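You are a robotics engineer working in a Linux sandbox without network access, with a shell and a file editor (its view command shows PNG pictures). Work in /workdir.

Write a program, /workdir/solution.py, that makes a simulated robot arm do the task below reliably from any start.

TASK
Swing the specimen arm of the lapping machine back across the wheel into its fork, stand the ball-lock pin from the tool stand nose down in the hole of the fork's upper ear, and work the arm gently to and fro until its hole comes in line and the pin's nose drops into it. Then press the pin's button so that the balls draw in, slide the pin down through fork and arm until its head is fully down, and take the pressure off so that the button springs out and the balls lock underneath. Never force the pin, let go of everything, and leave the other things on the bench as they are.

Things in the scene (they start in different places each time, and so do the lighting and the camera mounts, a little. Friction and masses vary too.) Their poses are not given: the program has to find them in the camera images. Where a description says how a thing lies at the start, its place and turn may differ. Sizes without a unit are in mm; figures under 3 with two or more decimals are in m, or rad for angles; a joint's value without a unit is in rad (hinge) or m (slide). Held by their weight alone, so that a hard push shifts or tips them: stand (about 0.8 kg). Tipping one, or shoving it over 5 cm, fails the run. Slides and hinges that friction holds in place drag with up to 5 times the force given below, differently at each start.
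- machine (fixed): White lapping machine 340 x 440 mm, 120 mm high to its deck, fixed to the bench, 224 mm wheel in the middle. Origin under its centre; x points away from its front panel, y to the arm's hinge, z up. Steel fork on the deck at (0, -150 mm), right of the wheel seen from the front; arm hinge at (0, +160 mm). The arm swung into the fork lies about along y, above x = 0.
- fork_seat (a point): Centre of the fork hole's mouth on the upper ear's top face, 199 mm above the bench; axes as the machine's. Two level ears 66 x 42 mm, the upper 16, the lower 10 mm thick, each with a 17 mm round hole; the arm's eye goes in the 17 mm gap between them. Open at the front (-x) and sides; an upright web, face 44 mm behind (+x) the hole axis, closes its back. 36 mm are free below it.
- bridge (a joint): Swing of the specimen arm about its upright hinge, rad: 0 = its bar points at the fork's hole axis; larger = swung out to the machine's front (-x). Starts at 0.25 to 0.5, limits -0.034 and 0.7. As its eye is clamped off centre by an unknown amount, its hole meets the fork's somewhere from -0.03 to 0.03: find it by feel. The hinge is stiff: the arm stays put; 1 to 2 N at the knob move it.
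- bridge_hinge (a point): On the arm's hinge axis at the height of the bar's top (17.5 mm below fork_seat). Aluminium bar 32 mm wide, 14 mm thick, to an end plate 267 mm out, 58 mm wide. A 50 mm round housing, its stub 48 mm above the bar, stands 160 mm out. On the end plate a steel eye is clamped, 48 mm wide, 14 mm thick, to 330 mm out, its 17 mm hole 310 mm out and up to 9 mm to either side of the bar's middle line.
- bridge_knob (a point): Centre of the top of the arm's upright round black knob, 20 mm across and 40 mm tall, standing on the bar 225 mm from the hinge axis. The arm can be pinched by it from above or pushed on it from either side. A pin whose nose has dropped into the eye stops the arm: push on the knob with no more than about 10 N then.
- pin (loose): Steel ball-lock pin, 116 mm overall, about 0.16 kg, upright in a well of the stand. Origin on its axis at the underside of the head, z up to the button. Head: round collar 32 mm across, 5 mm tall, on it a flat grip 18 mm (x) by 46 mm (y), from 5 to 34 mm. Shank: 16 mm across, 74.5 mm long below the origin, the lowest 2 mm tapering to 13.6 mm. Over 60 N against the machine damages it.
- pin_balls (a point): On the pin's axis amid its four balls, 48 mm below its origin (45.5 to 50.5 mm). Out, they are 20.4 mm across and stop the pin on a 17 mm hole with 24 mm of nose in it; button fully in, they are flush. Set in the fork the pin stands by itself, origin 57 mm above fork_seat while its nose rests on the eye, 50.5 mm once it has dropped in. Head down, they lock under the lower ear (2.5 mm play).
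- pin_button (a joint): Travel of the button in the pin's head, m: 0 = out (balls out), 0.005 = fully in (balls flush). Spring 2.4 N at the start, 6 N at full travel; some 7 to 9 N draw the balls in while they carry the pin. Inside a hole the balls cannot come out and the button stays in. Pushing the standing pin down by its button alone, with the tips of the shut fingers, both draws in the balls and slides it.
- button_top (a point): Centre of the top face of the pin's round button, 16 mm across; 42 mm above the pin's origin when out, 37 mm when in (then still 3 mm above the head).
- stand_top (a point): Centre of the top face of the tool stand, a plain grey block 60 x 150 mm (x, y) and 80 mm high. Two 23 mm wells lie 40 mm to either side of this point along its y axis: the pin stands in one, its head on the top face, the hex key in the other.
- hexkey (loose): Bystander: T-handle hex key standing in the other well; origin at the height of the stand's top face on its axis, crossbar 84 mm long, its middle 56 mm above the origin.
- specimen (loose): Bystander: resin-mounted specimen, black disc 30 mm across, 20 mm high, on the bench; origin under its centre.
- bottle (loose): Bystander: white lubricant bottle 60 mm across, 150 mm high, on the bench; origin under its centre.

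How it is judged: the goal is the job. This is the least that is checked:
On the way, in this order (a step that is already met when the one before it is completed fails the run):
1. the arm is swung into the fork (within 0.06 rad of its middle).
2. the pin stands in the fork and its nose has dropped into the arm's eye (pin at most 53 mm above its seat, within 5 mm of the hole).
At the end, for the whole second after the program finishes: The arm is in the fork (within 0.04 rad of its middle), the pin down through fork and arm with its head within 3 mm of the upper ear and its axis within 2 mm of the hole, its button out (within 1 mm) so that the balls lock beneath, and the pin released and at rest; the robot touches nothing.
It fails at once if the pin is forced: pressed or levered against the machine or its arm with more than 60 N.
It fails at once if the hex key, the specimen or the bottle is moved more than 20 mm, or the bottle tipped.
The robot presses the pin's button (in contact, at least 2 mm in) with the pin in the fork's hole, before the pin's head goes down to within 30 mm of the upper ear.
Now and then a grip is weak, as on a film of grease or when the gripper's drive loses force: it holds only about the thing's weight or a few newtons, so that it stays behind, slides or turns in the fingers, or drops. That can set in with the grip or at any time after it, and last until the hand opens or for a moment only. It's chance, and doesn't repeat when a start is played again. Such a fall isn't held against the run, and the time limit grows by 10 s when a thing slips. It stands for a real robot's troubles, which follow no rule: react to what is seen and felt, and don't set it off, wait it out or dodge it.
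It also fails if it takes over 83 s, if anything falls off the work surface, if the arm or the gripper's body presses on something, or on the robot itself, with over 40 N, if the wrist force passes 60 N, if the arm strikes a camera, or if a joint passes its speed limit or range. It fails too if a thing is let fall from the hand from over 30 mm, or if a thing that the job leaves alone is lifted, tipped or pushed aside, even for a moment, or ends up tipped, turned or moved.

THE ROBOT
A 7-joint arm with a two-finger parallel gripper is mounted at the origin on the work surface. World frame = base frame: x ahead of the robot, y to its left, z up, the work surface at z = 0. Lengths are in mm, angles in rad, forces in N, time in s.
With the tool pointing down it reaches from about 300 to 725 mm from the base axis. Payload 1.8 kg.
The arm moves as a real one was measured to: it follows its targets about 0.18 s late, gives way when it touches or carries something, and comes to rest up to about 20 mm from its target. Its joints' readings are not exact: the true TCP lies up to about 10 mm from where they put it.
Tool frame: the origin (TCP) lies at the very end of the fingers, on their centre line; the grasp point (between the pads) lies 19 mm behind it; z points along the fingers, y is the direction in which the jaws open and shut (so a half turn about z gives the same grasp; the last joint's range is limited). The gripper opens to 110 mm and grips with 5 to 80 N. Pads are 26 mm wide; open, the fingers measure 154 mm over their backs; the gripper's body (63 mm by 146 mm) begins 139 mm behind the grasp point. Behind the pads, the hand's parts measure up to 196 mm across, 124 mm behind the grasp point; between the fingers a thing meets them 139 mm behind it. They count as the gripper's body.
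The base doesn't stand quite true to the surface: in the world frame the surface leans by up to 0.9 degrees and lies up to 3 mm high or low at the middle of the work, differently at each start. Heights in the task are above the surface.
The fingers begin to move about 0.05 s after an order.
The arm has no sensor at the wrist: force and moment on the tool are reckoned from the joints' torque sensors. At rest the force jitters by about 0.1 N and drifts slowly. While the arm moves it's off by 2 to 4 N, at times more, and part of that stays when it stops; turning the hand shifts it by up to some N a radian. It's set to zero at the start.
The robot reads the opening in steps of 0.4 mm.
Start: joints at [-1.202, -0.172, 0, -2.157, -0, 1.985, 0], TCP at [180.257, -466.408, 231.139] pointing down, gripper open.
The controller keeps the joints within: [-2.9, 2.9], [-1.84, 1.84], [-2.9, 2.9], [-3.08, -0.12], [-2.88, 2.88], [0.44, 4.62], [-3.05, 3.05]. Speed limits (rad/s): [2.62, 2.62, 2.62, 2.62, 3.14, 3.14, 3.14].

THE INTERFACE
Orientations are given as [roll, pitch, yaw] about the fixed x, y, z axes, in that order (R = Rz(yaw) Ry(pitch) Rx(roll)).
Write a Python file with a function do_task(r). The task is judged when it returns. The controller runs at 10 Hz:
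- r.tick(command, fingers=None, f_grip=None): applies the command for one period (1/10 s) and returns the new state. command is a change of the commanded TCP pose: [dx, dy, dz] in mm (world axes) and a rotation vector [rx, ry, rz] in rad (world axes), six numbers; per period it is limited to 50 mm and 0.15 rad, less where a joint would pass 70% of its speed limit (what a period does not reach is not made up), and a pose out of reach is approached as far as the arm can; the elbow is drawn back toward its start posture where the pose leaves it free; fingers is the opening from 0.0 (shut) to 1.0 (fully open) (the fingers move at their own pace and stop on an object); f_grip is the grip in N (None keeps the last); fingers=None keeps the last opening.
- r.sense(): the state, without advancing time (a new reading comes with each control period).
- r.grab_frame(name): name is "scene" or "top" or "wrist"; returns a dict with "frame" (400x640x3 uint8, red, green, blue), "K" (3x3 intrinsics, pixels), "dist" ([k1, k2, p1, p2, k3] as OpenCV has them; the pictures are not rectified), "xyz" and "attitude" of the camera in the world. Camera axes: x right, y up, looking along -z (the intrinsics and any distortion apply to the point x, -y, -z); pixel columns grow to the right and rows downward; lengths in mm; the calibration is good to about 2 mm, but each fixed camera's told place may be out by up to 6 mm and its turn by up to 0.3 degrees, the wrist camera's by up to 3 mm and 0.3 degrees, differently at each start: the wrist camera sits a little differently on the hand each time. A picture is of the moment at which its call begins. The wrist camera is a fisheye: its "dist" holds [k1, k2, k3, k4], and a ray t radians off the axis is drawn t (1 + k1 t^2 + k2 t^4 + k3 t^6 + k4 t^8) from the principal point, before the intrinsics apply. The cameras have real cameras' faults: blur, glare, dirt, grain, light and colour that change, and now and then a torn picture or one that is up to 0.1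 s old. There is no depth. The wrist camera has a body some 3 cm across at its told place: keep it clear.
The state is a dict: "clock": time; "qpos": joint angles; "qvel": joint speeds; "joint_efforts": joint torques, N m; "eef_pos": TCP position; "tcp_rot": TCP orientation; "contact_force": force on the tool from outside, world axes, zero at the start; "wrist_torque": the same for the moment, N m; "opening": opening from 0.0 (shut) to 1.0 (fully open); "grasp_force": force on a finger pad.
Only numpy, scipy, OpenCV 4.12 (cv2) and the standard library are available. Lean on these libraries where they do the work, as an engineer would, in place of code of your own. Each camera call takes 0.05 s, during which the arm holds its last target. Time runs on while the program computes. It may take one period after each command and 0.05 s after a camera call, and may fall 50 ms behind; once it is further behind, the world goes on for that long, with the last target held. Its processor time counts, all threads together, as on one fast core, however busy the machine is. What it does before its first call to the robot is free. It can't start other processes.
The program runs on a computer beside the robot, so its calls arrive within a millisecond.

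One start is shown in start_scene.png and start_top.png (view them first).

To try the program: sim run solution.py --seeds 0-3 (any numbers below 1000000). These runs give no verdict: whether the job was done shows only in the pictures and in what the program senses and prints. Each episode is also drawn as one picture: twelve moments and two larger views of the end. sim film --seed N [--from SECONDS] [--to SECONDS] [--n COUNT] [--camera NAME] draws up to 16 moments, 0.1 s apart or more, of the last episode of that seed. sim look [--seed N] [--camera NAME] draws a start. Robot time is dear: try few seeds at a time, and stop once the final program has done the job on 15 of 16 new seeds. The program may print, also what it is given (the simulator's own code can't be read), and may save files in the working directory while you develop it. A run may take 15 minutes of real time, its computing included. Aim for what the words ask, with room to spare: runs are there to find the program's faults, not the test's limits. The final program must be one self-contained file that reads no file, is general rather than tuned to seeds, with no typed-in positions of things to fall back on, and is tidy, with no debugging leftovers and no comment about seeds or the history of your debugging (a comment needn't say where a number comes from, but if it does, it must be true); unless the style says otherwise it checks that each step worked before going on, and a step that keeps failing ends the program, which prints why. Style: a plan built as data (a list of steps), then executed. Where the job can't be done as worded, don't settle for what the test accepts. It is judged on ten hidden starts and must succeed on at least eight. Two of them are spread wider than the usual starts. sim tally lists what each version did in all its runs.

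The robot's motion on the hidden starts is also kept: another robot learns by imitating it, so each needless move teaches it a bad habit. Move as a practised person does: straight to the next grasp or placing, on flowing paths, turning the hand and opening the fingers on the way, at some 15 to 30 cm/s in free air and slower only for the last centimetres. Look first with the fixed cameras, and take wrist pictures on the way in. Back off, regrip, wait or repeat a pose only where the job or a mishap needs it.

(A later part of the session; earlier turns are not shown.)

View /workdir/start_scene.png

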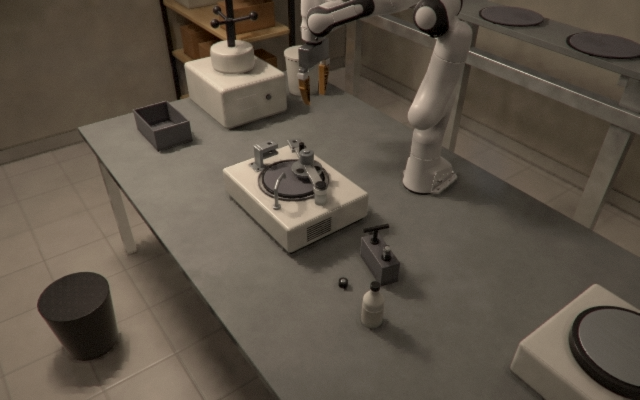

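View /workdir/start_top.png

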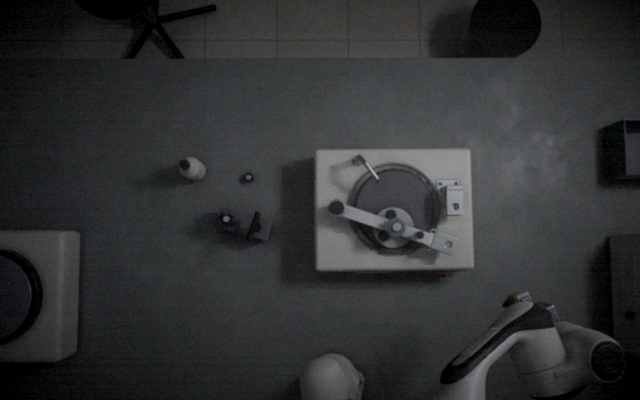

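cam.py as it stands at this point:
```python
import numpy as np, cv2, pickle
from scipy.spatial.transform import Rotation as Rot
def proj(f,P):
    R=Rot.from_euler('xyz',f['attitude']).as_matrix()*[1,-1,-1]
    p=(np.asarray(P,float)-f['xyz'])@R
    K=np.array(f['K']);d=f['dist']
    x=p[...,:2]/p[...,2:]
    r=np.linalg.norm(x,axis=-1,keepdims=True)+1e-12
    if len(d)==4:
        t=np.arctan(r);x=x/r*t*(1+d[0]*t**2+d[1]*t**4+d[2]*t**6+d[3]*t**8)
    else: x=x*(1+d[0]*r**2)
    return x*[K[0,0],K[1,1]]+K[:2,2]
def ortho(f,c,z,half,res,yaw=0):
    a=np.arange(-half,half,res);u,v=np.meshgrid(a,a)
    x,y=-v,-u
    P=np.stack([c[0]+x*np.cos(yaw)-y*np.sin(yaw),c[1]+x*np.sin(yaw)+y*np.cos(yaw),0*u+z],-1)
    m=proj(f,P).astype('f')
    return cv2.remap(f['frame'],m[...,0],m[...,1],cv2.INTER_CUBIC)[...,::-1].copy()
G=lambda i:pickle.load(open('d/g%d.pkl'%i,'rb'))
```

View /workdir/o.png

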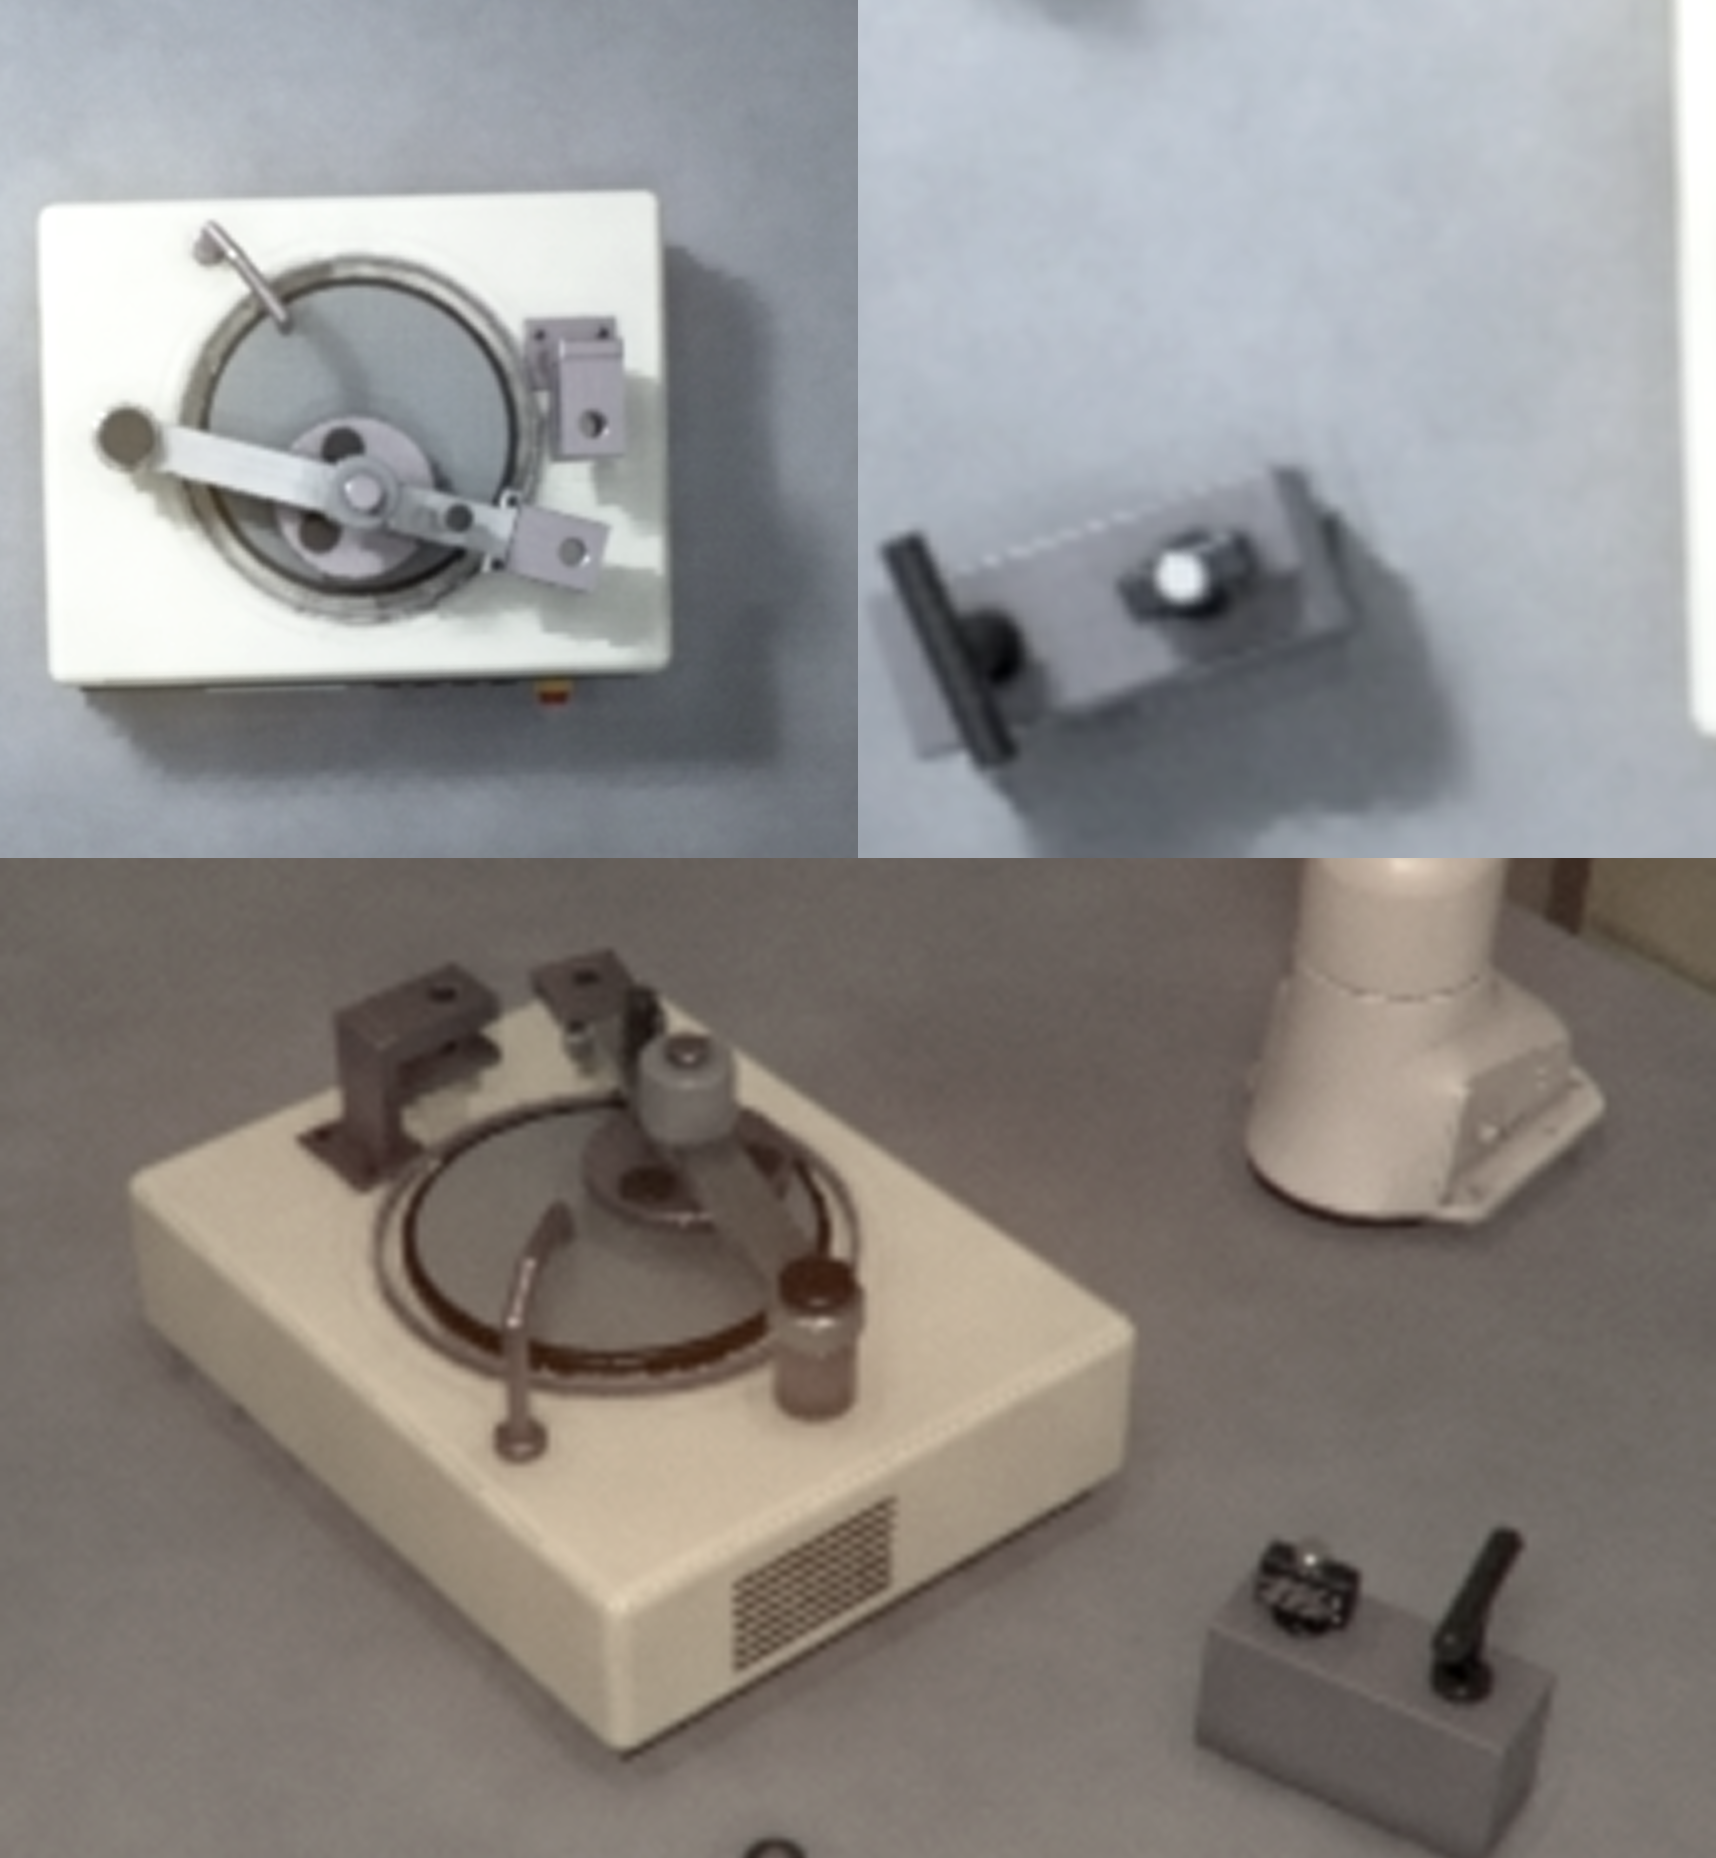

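```bash
cd /workdir; cat > ex.py <<'E'
import numpy as np, pickle
from scipy.spatial.transform import Rotation as Rot
def do_task(r):
    s=r.sense(); c=[s['eef_pos'].copy(),Rot.from_euler('xyz',s['tcp_rot'])]
    L=[];F=[]
    def tick(p,R,f=None):
        s=r.tick(np.r_[p-c[0],(R*c[1].inv()).as_rotvec()],f); c[0]=p.copy();c[1]=R
        L.append((p.copy(),R.as_matrix(),s))
    def go(p,yaw,T,f=None,tilt=0,hold=8):
        p0,R0=c[0].copy(),c[1];R1=Rot.from_euler('xyz',[np.pi,tilt,yaw]);w=(R1*R0.inv()).as_rotvec()
        n=int(T*10)
        for i in range(1,n+1):
            u=i/n;u=u*u*(3-2*u);tick(p0+(np.array(p)-p0)*u,Rot.from_rotvec(w*u)*R0,f)
        for i in range(hold):tick(c[0],c[1])
        F.append((r.grab_frame('wrist'),r.sense(),len(L)))
    y=-np.pi/2
    go([430,-150,310],y,2.2,1)
    go([430,-140,260],y,.8,.4)
    go([497,-228,290],y,1,.16)
    for ax in range(3):
      for sg in (1,-1):
        for i in range(16):
            d=np.zeros(3);d[ax]=.5*sg;tick(c[0]+d,c[1])
        for i in range(4):tick(c[0],c[1])
    go([497,-228,235],y,1,0)
    go([497,-228,300],y,1,.4,tilt=.2)
    go([375,305,300],y+.35,2.6,.4)
    go([375,305,200],y+.35,1,.4)
    go([375,305,160],y+.35,1,.4)
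    go([375,305,160],y+.35,1,.4,tilt=.2)
    pickle.dump((L,F),open('d/ex.pkl','wb'))
E
sim run ex.py --seeds 3; python3 -c "import matplotlib" ; python3 - <<'E'
from cam import *
np.set_printoptions(precision=2,suppress=True,linewidth=200)
L,F=pickle.load(open('d/ex.pkl','rb'))
for i,(p,R,s) in enumerate(L):
  if i%2==0:print(i,p,s['eef_pos']-p,np.degrees((Rot.from_euler('xyz',s['tcp_rot'])*Rot.from_matrix(R).inv()).as_rotvec()),s['contact_force'],round(s['opening']*110,1))
for f,s,n in F:
    R=Rot.from_euler('xyz',s['tcp_rot']);print(R.inv().apply(f['xyz']-s['eef_pos']),(R.inv()*Rot.from_euler('xyz',f['attitude'])).as_euler('xyz')*1000)
ims=[f['frame'][...,::-1] for f,s,n in F]
cv2.imwrite('o.png',np.vstack([np.hstack(ims[i*3:i*3+3]) for i in range(3)]))
E
```

View /workdir/o.png

```text
seed 3: ran (32.55 s)
  peaks (forces smoothed over 0.04 s; joint_speed as a share of its limit): {'wrist_N': 1.14, 'joint_speed': 0.24}
seed 3 drawn, picture: /workdir/pics/film_17_3.png
1 run
0 [ 181.77 -464.54  230.13] [-1.5  -1.9  -0.48] [0.   0.   0.13] [-0.13 -0.03 -0.05] 110.0
2 [ 192.93 -450.39  233.72] [-12.1  -15.83  -4.08] [0.   0.01 1.14] [-0.6  -0.15 -0.03] 110.0
4 [ 213.1  -424.83  240.21] [-21.35 -35.62 -10.04] [-0.09  0.17  2.33] [-1.41 -3.16 -1.  ] 110.0
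6 [ 240.03 -390.72  248.87] [-23.02 -47.31 -13.65] [-0.17  0.25  3.07] [-0.08 -2.11 -1.5 ] 110.0
8 [ 271.46 -350.89  258.99] [-23.52 -50.93 -13.01] [-0.16  0.23  3.57] [-0.61 -1.23 -2.24] 110.0
10 [ 305.13 -308.22  269.82] [-24.19 -51.18 -11.7 ] [-0.28  0.17  3.82] [-0.83 -1.   -0.78] 110.0
12 [ 338.81 -265.54  280.66] [-23.87 -48.98 -10.99] [-0.44  0.13  3.87] [ 0.17 -0.2  -1.47] 110.0
14 [ 370.24 -225.72  290.77] [-23.32 -44.14 -12.68] [-0.73  0.06  3.71] [-0.81 -1.7  -0.75] 110.0
16 [ 397.17 -191.61  299.43] [-22.6  -37.09 -14.57] [-1.03  0.05  3.34] [-0.98 -0.9  -1.29] 110.0
18 [ 417.34 -166.05  305.92] [-19.28 -28.99 -11.35] [-1.48 -0.17  2.76] [-0.37 -0.87 -1.65] 110.0
20 [ 428.5  -151.9   309.52] [-13.3  -18.15  -6.27] [-1.79 -0.49  2.03] [-0.75 -1.04 -2.06] 110.0
22 [ 430. -150.  310.] [-3.44 -5.65 -3.47] [-1.49 -0.73  1.27] [-0.88 -0.76 -0.68] 110.0
24 [ 430. -150.  310.] [ 0.56 -1.21 -4.16] [-0.91 -0.82  1.02] [-0.02 -1.57 -2.02] 110.0
26 [ 430. -150.  310.] [ 0.57 -1.5  -4.41] [-0.48 -0.91  0.89] [-1.04 -1.47 -2.07] 110.0
28 [ 430. -150.  310.] [ 0.36 -1.34 -4.23] [-0.41 -0.91  0.88] [-0.23 -1.72 -1.39] 110.0
30 [ 430.   -149.57  307.85] [ 0.3  -1.08 -1.91] [-0.37 -0.89  0.89] [ 0.09 -1.77 -1.69] 100.9
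32 [ 430.   -146.84  294.18] [ 0.35 -2.92 10.56] [-0.24 -0.74  0.89] [-0.6  -1.73 -1.49] 46.6
34 [ 430.   -143.16  275.82] [-1.72 -2.27 20.35] [0.3  0.15 0.89] [-0.71 -0.75  0.03] 44.2
36 [ 430.   -140.43  262.15] [-2.59 -0.67 16.2 ] [0.58 0.67 0.9 ] [ 0.18  0.54 -0.76] 44.2
38 [ 430. -140.  260.] [-3.4   1.95  3.66] [0.66 0.93 0.92] [ 0.37  0.16 -1.62] 44.2
40 [ 430. -140.  260.] [-4.26  2.59  0.79] [0.68 1.   0.92] [-0.18 -0.53 -0.61] 44.2
42 [ 430. -140.  260.] [-4.27  2.17  1.39] [0.67 0.92 0.9 ] [-0.74 -0.44 -0.8 ] 44.2
44 [ 430. -140.  260.] [-4.31  2.12  1.85] [0.64 0.89 0.9 ] [-0.83 -0.75 -0.4 ] 44.2
46 [ 431.88 -142.46  260.84] [-6.2   4.63  1.48] [0.62 0.85 0.9 ] [-1.05 -0.23 -0.55] 35.0
48 [ 444.47 -159.01  266.48] [-18.25  17.89  -4.2 ] [0.43 0.71 0.84] [-1.51  0.26 -2.12] 17.9
50 [ 463.5 -184.   275. ] [-29.87  28.14  -8.83] [0.06 0.35 0.21] [-1.2   0.67 -2.19] 17.5
52 [ 482.53 -208.99  283.52] [-27.54  28.07  -8.33] [-0.34 -0.59 -0.69] [-0.52 -0.73 -1.15] 17.5
54 [ 495.12 -225.54  289.16] [-15.96  18.75  -7.7 ] [-0.51 -1.29 -0.9 ] [ 0.49 -1.14 -1.83] 17.5
56 [ 497. -228.  290.] [-3.03  4.69 -6.02] [-0.32 -1.13 -0.95] [ 1.   -1.64 -1.06] 17.5
58 [ 497. -228.  290.] [ 2.04  0.68 -5.88] [-0.16 -0.93 -0.97] [-0.15 -0.42 -2.01] 17.5
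60 [ 497. -228.  290.] [ 2.16  0.77 -4.99] [-0.14 -0.88 -0.95] [-0.13  0.11 -1.38] 17.5
62 [ 497. -228.  290.] [ 2.31  1.   -4.72] [-0.14 -0.88 -0.92] [ 0.02  0.04 -1.27] 17.5
64 [ 497.5 -228.   290. ] [ 1.77  0.97 -4.71] [-0.14 -0.88 -0.91] [-0.    0.17 -0.92] 17.5
66 [ 498.5 -228.   290. ] [ 0.93  1.08 -4.58] [-0.14 -0.9  -0.89] [-0.43  0.03 -1.14] 17.5
68 [ 499.5 -228.   290. ] [ 0.4   1.35 -4.13] [-0.16 -0.94 -0.84] [-0.52 -0.35 -0.87] 17.5
70 [ 500.5 -228.   290. ] [ 0.09  1.5  -3.83] [-0.17 -0.97 -0.79] [-0.06 -0.86 -1.  ] 17.5
72 [ 501.5 -228.   290. ] [ 0.05  1.48 -3.9 ] [-0.16 -0.98 -0.74] [-1.04 -0.81 -1.3 ] 17.5
74 [ 502.5 -228.   290. ] [ 0.08  1.45 -4.  ] [-0.15 -0.97 -0.69] [-0.25 -1.2  -1.2 ] 17.5
76 [ 503.5 -228.   290. ] [ 0.08  1.44 -4.01] [-0.14 -0.97 -0.65] [-0.31 -0.88 -1.23] 17.5
78 [ 504.5 -228.   290. ] [ 0.07  1.43 -3.98] [-0.13 -0.98 -0.6 ] [-0.25 -0.93 -1.08] 17.5
80 [ 505. -228.  290.] [ 0.56  1.43 -3.98] [-0.12 -0.98 -0.56] [-0.38 -1.09 -1.71] 17.5
82 [ 505. -228.  290.] [ 1.14  1.38 -4.05] [-0.11 -0.97 -0.53] [-0.52 -1.36 -1.59] 17.5
84 [ 504.5 -228.   290. ] [ 1.69  1.31 -4.06] [-0.11 -0.97 -0.54] [-0.47 -1.19 -1.66] 17.5
86 [ 503.5 -228.   290. ] [ 2.48  1.17 -4.08] [-0.1  -0.95 -0.55] [-0.41 -0.98 -1.76] 17.5
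88 [ 502.5 -228.   290. ] [ 3.14  0.87 -4.13] [-0.09 -0.92 -0.59] [-0.39 -0.5  -1.91] 17.5
90 [ 501.5 -228.   290. ] [ 3.8   0.59 -4.18] [-0.08 -0.89 -0.63] [-0.62 -0.64 -1.44] 17.5
92 [ 500.5 -228.   290. ] [ 4.46  0.32 -4.23] [-0.07 -0.86 -0.66] [-0.7  -0.68 -1.57] 17.5
94 [ 499.5 -228.   290. ] [ 5.13  0.05 -4.28] [-0.06 -0.83 -0.7 ] [-0.37 -0.54 -1.63] 17.5
96 [ 498.5 -228.   290. ] [ 5.79 -0.23 -4.33] [-0.05 -0.8  -0.73] [-0.3  -0.34 -1.37] 17.5
98 [ 497.5 -228.   290. ] [ 6.45 -0.5  -4.39] [-0.04 -0.77 -0.77] [-0.29 -0.22 -1.11] 17.5
100 [ 497. -228.  290.] [ 6.61 -0.78 -4.44] [-0.03 -0.74 -0.8 ] [-0.26 -0.61 -1.32] 17.5
102 [ 497. -228.  290.] [ 6.47 -0.93 -4.45] [-0.02 -0.73 -0.82] [-0.34 -0.54 -1.32] 17.5
104 [ 497.  -227.5  290. ] [ 6.49 -1.38 -4.45] [-0.02 -0.73 -0.81] [-0.46 -0.4  -1.48] 17.5
106 [ 497.  -226.5  290. ] [ 6.61 -1.96 -4.47] [-0.02 -0.72 -0.77] [-0.34 -0.55 -1.09] 17.5
108 [ 497.  -225.5  290. ] [ 6.91 -2.09 -4.49] [-0.01 -0.7  -0.67] [-0.32 -0.72 -1.05] 17.5
110 [ 497.  -224.5  290. ] [ 7.18 -2.26 -4.52] [-0.   -0.69 -0.58] [-0.4  -0.86 -1.4 ] 17.5
112 [ 497.  -223.5  290. ] [ 7.43 -2.48 -4.54] [ 0.   -0.67 -0.5 ] [-0.53 -0.63 -1.77] 17.5
114 [ 497.  -222.5  290. ] [ 7.68 -2.69 -4.57] [ 0.01 -0.66 -0.41] [-0.71 -0.72 -1.72] 17.5
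116 [ 497.  -221.5  290. ] [ 7.94 -2.89 -4.59] [ 0.02 -0.65 -0.33] [-0.82 -1.17 -2.04] 17.5
118 [ 497.  -220.5  290. ] [ 8.19 -3.09 -4.62] [ 0.02 -0.63 -0.24] [-0.72 -1.03 -2.02] 17.5
120 [ 497. -220.  290.] [ 8.45 -2.79 -4.64] [ 0.03 -0.62 -0.15] [-0.15 -1.16 -2.24] 17.5
122 [ 497. -220.  290.] [ 8.61 -2.34 -4.65] [ 0.03 -0.61 -0.1 ] [-0.39 -1.34 -1.77] 17.5
124 [ 497.  -220.5  290. ] [ 8.59 -1.89 -4.65] [ 0.03 -0.62 -0.11] [-0.36 -1.19 -2.07] 17.5
126 [ 497.  -221.5  290. ] [ 8.4  -1.31 -4.65] [ 0.04 -0.62 -0.16] [-0.57 -0.9  -1.74] 17.5
128 [ 497.  -222.5  290. ] [ 8.04 -1.13 -4.64] [ 0.04 -0.62 -0.25] [-0.46 -0.41 -2.26] 17.5
130 [ 497.  -223.5  290. ] [ 7.7  -0.89 -4.64] [ 0.04 -0.62 -0.34] [-0.33 -0.66 -2.04] 17.5
132 [ 497.  -224.5  290. ] [ 7.39 -0.59 -4.64] [ 0.04 -0.62 -0.42] [-0.43 -0.33 -2.23] 17.5
134 [ 497.  -225.5  290. ] [ 7.08 -0.29 -4.64] [ 0.05 -0.62 -0.5 ] [ 0.44  0.27 -2.28] 17.5
136 [ 497.  -226.5  290. ] [ 6.75 -0.02 -4.64] [ 0.04 -0.62 -0.57] [ 0.01 -0.2  -1.71] 17.5
138 [ 497.  -227.5  290. ] [ 6.42  0.24 -4.64] [ 0.03 -0.62 -0.64] [-0.07  0.36 -1.52] 17.5
140 [ 497. -228.  290.] [ 6.09  0.02 -4.64] [ 0.02 -0.61 -0.72] [-0.03  0.65 -1.6 ] 17.5
142 [ 497. -228.  290.] [ 5.94 -0.32 -4.64] [ 0.02 -0.61 -0.75] [ 0.04  0.2  -1.88] 17.5
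144 [ 497.  -228.   290.5] [ 5.94 -0.32 -5.14] [ 0.02 -0.61 -0.75] [-0.02  0.21 -1.81] 17.5
146 [ 497.  -228.   291.5] [ 5.94 -0.32 -6.14] [ 0.02 -0.61 -0.75] [-0.14  0.33 -1.77] 17.5
148 [ 497.  -228.   292.5] [ 5.94 -0.32 -7.14] [ 0.02 -0.61 -0.75] [-0.15  0.07 -1.89] 17.5
150 [ 497.  -228.   293.5] [ 5.94 -0.32 -8.14] [ 0.02 -0.61 -0.75] [-0.12  0.35 -1.76] 17.5
152 [ 497.  -228.   294.5] [ 5.97 -0.33 -8.81] [ 0.02 -0.61 -0.75] [ 0.01 -0.22 -2.08] 17.5
154 [ 497.  -228.   295.5] [ 6.01 -0.35 -8.83] [ 0.02 -0.61 -0.75] [ 0.44 -0.01 -1.67] 17.5
156 [ 497.  -228.   296.5] [ 6.07 -0.37 -8.77] [ 0.02 -0.62 -0.75] [ 1.14 -0.5  -1.55] 17.5
158 [ 497.  -228.   297.5] [ 6.1  -0.38 -8.78] [ 0.02 -0.61 -0.75] [ 0.94 -0.99 -1.71] 17.5
160 [ 497. -228.  298.] [ 6.12 -0.39 -8.29] [ 0.02 -0.61 -0.75] [ 0.32 -1.   -1.13] 17.5
162 [ 497. -228.  298.] [ 6.21 -0.43 -7.74] [ 0.01 -0.62 -0.75] [ 0.29 -1.2  -1.02] 17.5
164 [ 497.  -228.   297.5] [ 6.2  -0.42 -7.23] [ 0.02 -0.62 -0.75] [ 0.17 -1.14 -1.22] 17.5
166 [ 497.  -228.   296.5] [ 6.2  -0.42 -6.23] [ 0.02 -0.62 -0.75] [ 0.15 -1.28 -1.33] 17.5
168 [ 497.  -228.   295.5] [ 6.2  -0.42 -5.23] [ 0.02 -0.62 -0.75] [ 0.07 -1.12 -1.26] 17.5
170 [ 497.  -228.   294.5] [ 6.2  -0.42 -4.23] [ 0.02 -0.62 -0.75] [ 0.07 -1.09 -1.19] 17.5
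172 [ 497.  -228.   293.5] [ 6.2  -0.42 -3.23] [ 0.02 -0.62 -0.75] [ 0.17 -1.18 -1.23] 17.5
174 [ 497.  -228.   292.5] [ 6.2  -0.42 -2.23] [ 0.02 -0.62 -0.75] [ 0.26 -1.15 -1.25] 17.5
176 [ 497.  -228.   291.5] [ 6.2  -0.42 -1.23] [ 0.02 -0.62 -0.75] [ 0.24 -1.04 -1.08] 17.5
178 [ 497.  -228.   290.5] [ 6.2  -0.42 -0.23] [ 0.02 -0.62 -0.75] [ 0.11 -1.12 -1.23] 17.5
180 [ 497. -228.  290.] [ 6.19 -0.42  0.26] [ 0.02 -0.62 -0.75] [ 0.22 -1.24 -1.08] 17.5
182 [ 497. -228.  290.] [ 6.1  -0.37  0.12] [ 0.02 -0.61 -0.75] [ 0.61 -1.32 -1.23] 17.5
184 [ 497.   -228.    288.46] [ 6.07 -0.37  1.62] [ 0.02 -0.6  -0.75] [ 0.7  -1.48 -1.09] 9.1
186 [ 497.   -228.    278.12] [ 4.79  0.22 10.08] [ 0.12 -0.4  -0.75] [ 0.96 -0.63 -0.63] 0.4
188 [ 497.  -228.   262.5] [-0.59  2.67 17.01] [ 0.5   0.45 -0.75] [ 0.45 -0.96 -0.38] 0.4
190 [ 497.   -228.    246.88] [-1.7   3.12 17.46] [ 0.6   0.68 -0.76] [-0.72 -1.07  0.45] 0.4
192 [ 497.   -228.    236.54] [-1.76  3.05 11.08] [ 0.64  0.8  -0.77] [ 0.09 -0.64 -0.95] 0.4
194 [ 497. -228.  235.] [-2.35  3.24  2.  ] [ 0.7   0.92 -0.77] [ 0.53 -1.42 -1.16] 0.4
196 [ 497. -228.  235.] [-2.65  3.38  0.25] [ 0.71  0.95 -0.77] [ 0.72 -0.91 -0.24] 0.4
198 [ 497. -228.  235.] [-2.53  3.32  0.28] [ 0.7   0.93 -0.77] [ 0.76 -0.47  0.06] 0.4
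200 [ 497. -228.  235.] [-2.51  3.31  0.29] [ 0.7   0.93 -0.77] [ 0.67 -0.48 -0.12] 0.4
202 [ 497.   -228.    236.82] [-2.51  3.31 -1.53] [ 0.38  0.93 -0.77] [ 0.56 -0.36 -0.21] 9.5
204 [ 497.   -228.    249.04] [ -3.04   1.96 -13.66] [-1.78  0.93 -0.76] [ 0.16  0.07 -0.4 ] 43.1
206 [ 497.  -228.   267.5] [ -1.96  -1.65 -24.45] [-4.14  0.29 -0.67] [ 1.08 -0.77 -2.86] 44.2
208 [ 497.   -228.    285.96] [ -4.75  -0.96 -22.09] [-4.48  0.08 -0.73] [-0.64 -0.93 -1.82] 44.2
210 [ 497.   -228.    298.18] [ -5.79  -1.69 -13.9 ] [-3.66 -0.1  -0.82] [ 0.52 -1.19  0.03] 44.2
212 [ 497. -228.  300.] [-4.17 -3.38 -5.08] [-2.15 -0.14 -0.84] [ 0.29 -1.19 -1.48] 44.2
214 [ 497. -228.  300.] [-1.74 -4.28 -4.4 ] [-1.74 -0.06 -0.81] [ 0.04 -0.94 -1.15] 44.2
216 [ 497. -228.  300.] [-1.24 -4.37 -5.49] [-1.65  0.03 -0.8 ] [ 0.18 -0.61 -0.57] 44.2
218 [ 497. -228.  300.] [-1.23 -4.36 -5.26] [-1.65  0.04 -0.79] [ 0.   -0.4  -0.56] 44.2
220 [ 496.47 -225.7   300.  ] [-0.78 -6.9  -5.11] [-1.6   0.04 -0.9 ] [ 0.14 -0.51 -0.23] 44.2
222 [ 492.5  -208.35  300.  ] [  4.   -22.11  -5.13] [-1.21  0.11 -1.31] [-0.38 -1.72 -0.66] 44.2
224 [ 485.2  -176.45  300.  ] [ 14.37 -40.75  -5.09] [-0.44  0.26 -1.13] [ 1.55 -2.57 -0.77] 44.2
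226 [ 475.23 -132.9   300.  ] [ 18.91 -51.34  -4.06] [ 0.65  0.88 -0.54] [ 1.62 -2.03 -0.56] 44.2
228 [463.27 -80.62 300.  ] [ 18.88 -54.04  -0.19] [ 1.36  1.7  -0.51] [ 0.71 -0.8  -1.06] 44.2
230 [449.97 -22.51 300.  ] [ 19.11 -56.28   2.19] [ 1.24  1.97 -0.57] [ 0.04 -1.99 -0.91] 44.2
232 [436.   38.5 300. ] [ 17.94 -56.98   2.33] [ 0.97  2.09 -0.64] [-0.16 -2.05 -0.59] 44.2
234 [422.03  99.51 300.  ] [ 15.56 -55.68   1.92] [ 0.68  2.02 -0.68] [-0.31 -1.43 -1.36] 44.2
236 [408.73 157.62 300.  ] [ 12.4  -53.17   1.46] [ 0.28  1.78 -0.67] [ 0.11 -0.34 -0.89] 44.2
238 [396.77 209.9  300.  ] [  8.96 -49.26   0.33] [-0.11  1.4  -0.58] [-0.81 -1.5  -1.23] 44.2
240 [386.8  253.45 300.  ] [  2.1  -44.06  -2.36] [-0.25  0.87 -0.51] [ 0.27 -0.42 -1.07] 44.2
242 [379.5  285.35 300.  ] [ -5.38 -34.43  -2.11] [-0.02  0.56 -0.31] [-0.16 -0.15 -1.31] 44.2
244 [375.53 302.7  300.  ] [ -8.6  -22.72  -1.5 ] [-0.2   0.47  0.15] [-0.59 -0.2  -1.21] 44.2
246 [375. 305. 300.] [-10.1   -8.76  -2.58] [-0.55  0.58  0.73] [ 0.03  0.14 -1.13] 44.2
248 [375. 305. 300.] [-9.38 -5.08 -3.47] [-0.66  0.74  0.91] [-0.44  0.56 -0.71] 44.2
250 [375. 305. 300.] [-8.01 -6.46 -3.01] [-0.6   0.79  0.88] [-0.32 -0.12 -1.12] 44.2
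252 [375. 305. 300.] [-8.19 -6.59 -2.6 ] [-0.59  0.8   0.88] [-0.44  0.2  -1.47] 44.2
254 [375.  305.  297.2] [-8.7  -6.34  0.25] [-0.59  0.84  0.9 ] [-0.28 -0.15 -1.22] 44.2
256 [375.  305.  278.4] [-7.63 -5.24 17.43] [-0.54  0.84  0.92] [-0.47 -0.26 -1.38] 44.2
258 [375. 305. 250.] [-4.09 -2.04 31.34] [-0.31  0.76  0.92] [-0.25 -0.45 -0.37] 44.2
260 [375.  305.  221.6] [-2.95 -1.   29.72] [-0.33  0.94  0.92] [ 0.25 -0.92 -0.63] 44.2
262 [375.  305.  202.8] [-3.6  -1.23 18.55] [-0.44  1.16  0.93] [ 0.13 -0.73 -0.47] 44.2
264 [375. 305. 200.] [-4.84 -2.02  2.71] [-0.55  1.36  0.93] [-0.38 -1.57 -1.75] 44.2
266 [375. 305. 200.] [-5.33 -2.36 -0.46] [-0.59  1.41  0.93] [ 0.39 -1.09 -0.45] 44.2
268 [375. 305. 200.] [-5.18 -2.23 -0.06] [-0.55  1.36  0.93] [ 0.24 -1.32 -0.77] 44.2
270 [375. 305. 200.] [-5.12 -2.23  0.27] [-0.55  1.33  0.92] [ 0.1  -1.38 -1.07] 44.2
272 [375.   305.   198.88] [-5.06 -2.23  1.72] [-0.53  1.3   0.92] [-0.29 -1.63 -1.54] 44.2
274 [375.   305.   191.36] [-4.86 -2.16  8.8 ] [-0.5   1.22  0.92] [-0.29 -2.08 -0.97] 44.2
276 [375. 305. 180.] [-4.65 -2.18 14.01] [-0.43  1.08  0.9 ] [-1.13 -0.96 -0.5 ] 44.2
278 [375.   305.   168.64] [-4.7  -2.24 13.47] [-0.44  1.1   0.9 ] [ 0.46 -1.59 -1.21] 44.2
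280 [375.   305.   161.12] [-4.81 -2.29  8.85] [-0.48  1.19  0.9 ] [ 0.29  0.21 -1.72] 44.2
282 [375. 305. 160.] [-5.05 -2.4   2.31] [-0.54  1.3   0.9 ] [ 0.49 -0.31 -1.27] 44.2
284 [375. 305. 160.] [-5.12 -2.4   0.99] [-0.55  1.33  0.9 ] [ 0.31 -0.01 -0.91] 44.2
286 [375. 305. 160.] [-5.07 -2.33  1.08] [-0.54  1.31  0.9 ] [ 0.32  0.05 -1.1 ] 44.2
288 [375. 305. 160.] [-5.05 -2.32  1.16] [-0.54  1.3   0.9 ] [ 0.22  0.17 -1.12] 44.2
290 [375. 305. 160.] [-5.03 -2.32  1.23] [-0.84  1.19  0.9 ] [ 0.26  0.09 -0.99] 44.2
292 [375. 305. 160.] [-3.54 -2.81  1.24] [-2.69  0.36  0.74] [ 0.47  0.46 -0.42] 44.2
294 [375. 305. 160.] [-0.41 -3.81 -0.53] [-4.54 -0.39 -0.14] [-0.2  -0.12 -0.01] 44.2
296 [375. 305. 160.] [ 1.36 -3.48 -3.31] [-4.78 -0.14 -0.29] [-0.13 -1.27 -0.2 ] 44.2
298 [375. 305. 160.] [ 2.65 -4.47 -4.61] [-3.93  0.36 -0.29] [ 0.07 -0.93 -1.4 ] 44.2
300 [375. 305. 160.] [ 2.64 -5.55 -4.41] [-2.47  0.9  -0.3 ] [-0.2  -1.17 -2.16] 44.2
302 [375. 305. 160.] [ 1.82 -5.3  -4.  ] [-2.11  0.99 -0.29] [-0.28 -0.63 -1.57] 44.2
304 [375. 305. 160.] [ 1.01 -4.2  -3.85] [-2.07  0.96 -0.16] [-0.39 -0.39 -0.89] 44.2
306 [375. 305. 160.] [ 0.97 -4.17 -3.89] [-2.06  0.97 -0.16] [-0.24 -0.47 -0.94] 44.2
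[  70.48   13.34 -221.4 ] [2925.43    0.9  1571.6 ]
[  70.39   13.3  -221.34] [2925.23    1.1  1571.52]
[  70.35   13.32 -221.44] [2925.34    0.97 1571.53]
[  70.36   13.33 -221.44] [2925.33    0.97 1571.52]
[  70.32   13.3  -221.41] [2925.33    1.   1571.43]
[  70.44   13.29 -221.43] [2925.33    0.83 1571.6 ]
[  70.36   13.32 -221.37] [2925.32    1.1  1571.52]
[  70.36   13.33 -221.42] [2925.33    1.   1571.52]
[  70.33   13.34 -221.44] [2925.38    0.97 1571.45]
Traceback (most recent call last):
  File "<string>", line 1, in <module>
    import matplotlib
ModuleNotFoundError: No module named 'matplotlib'
```

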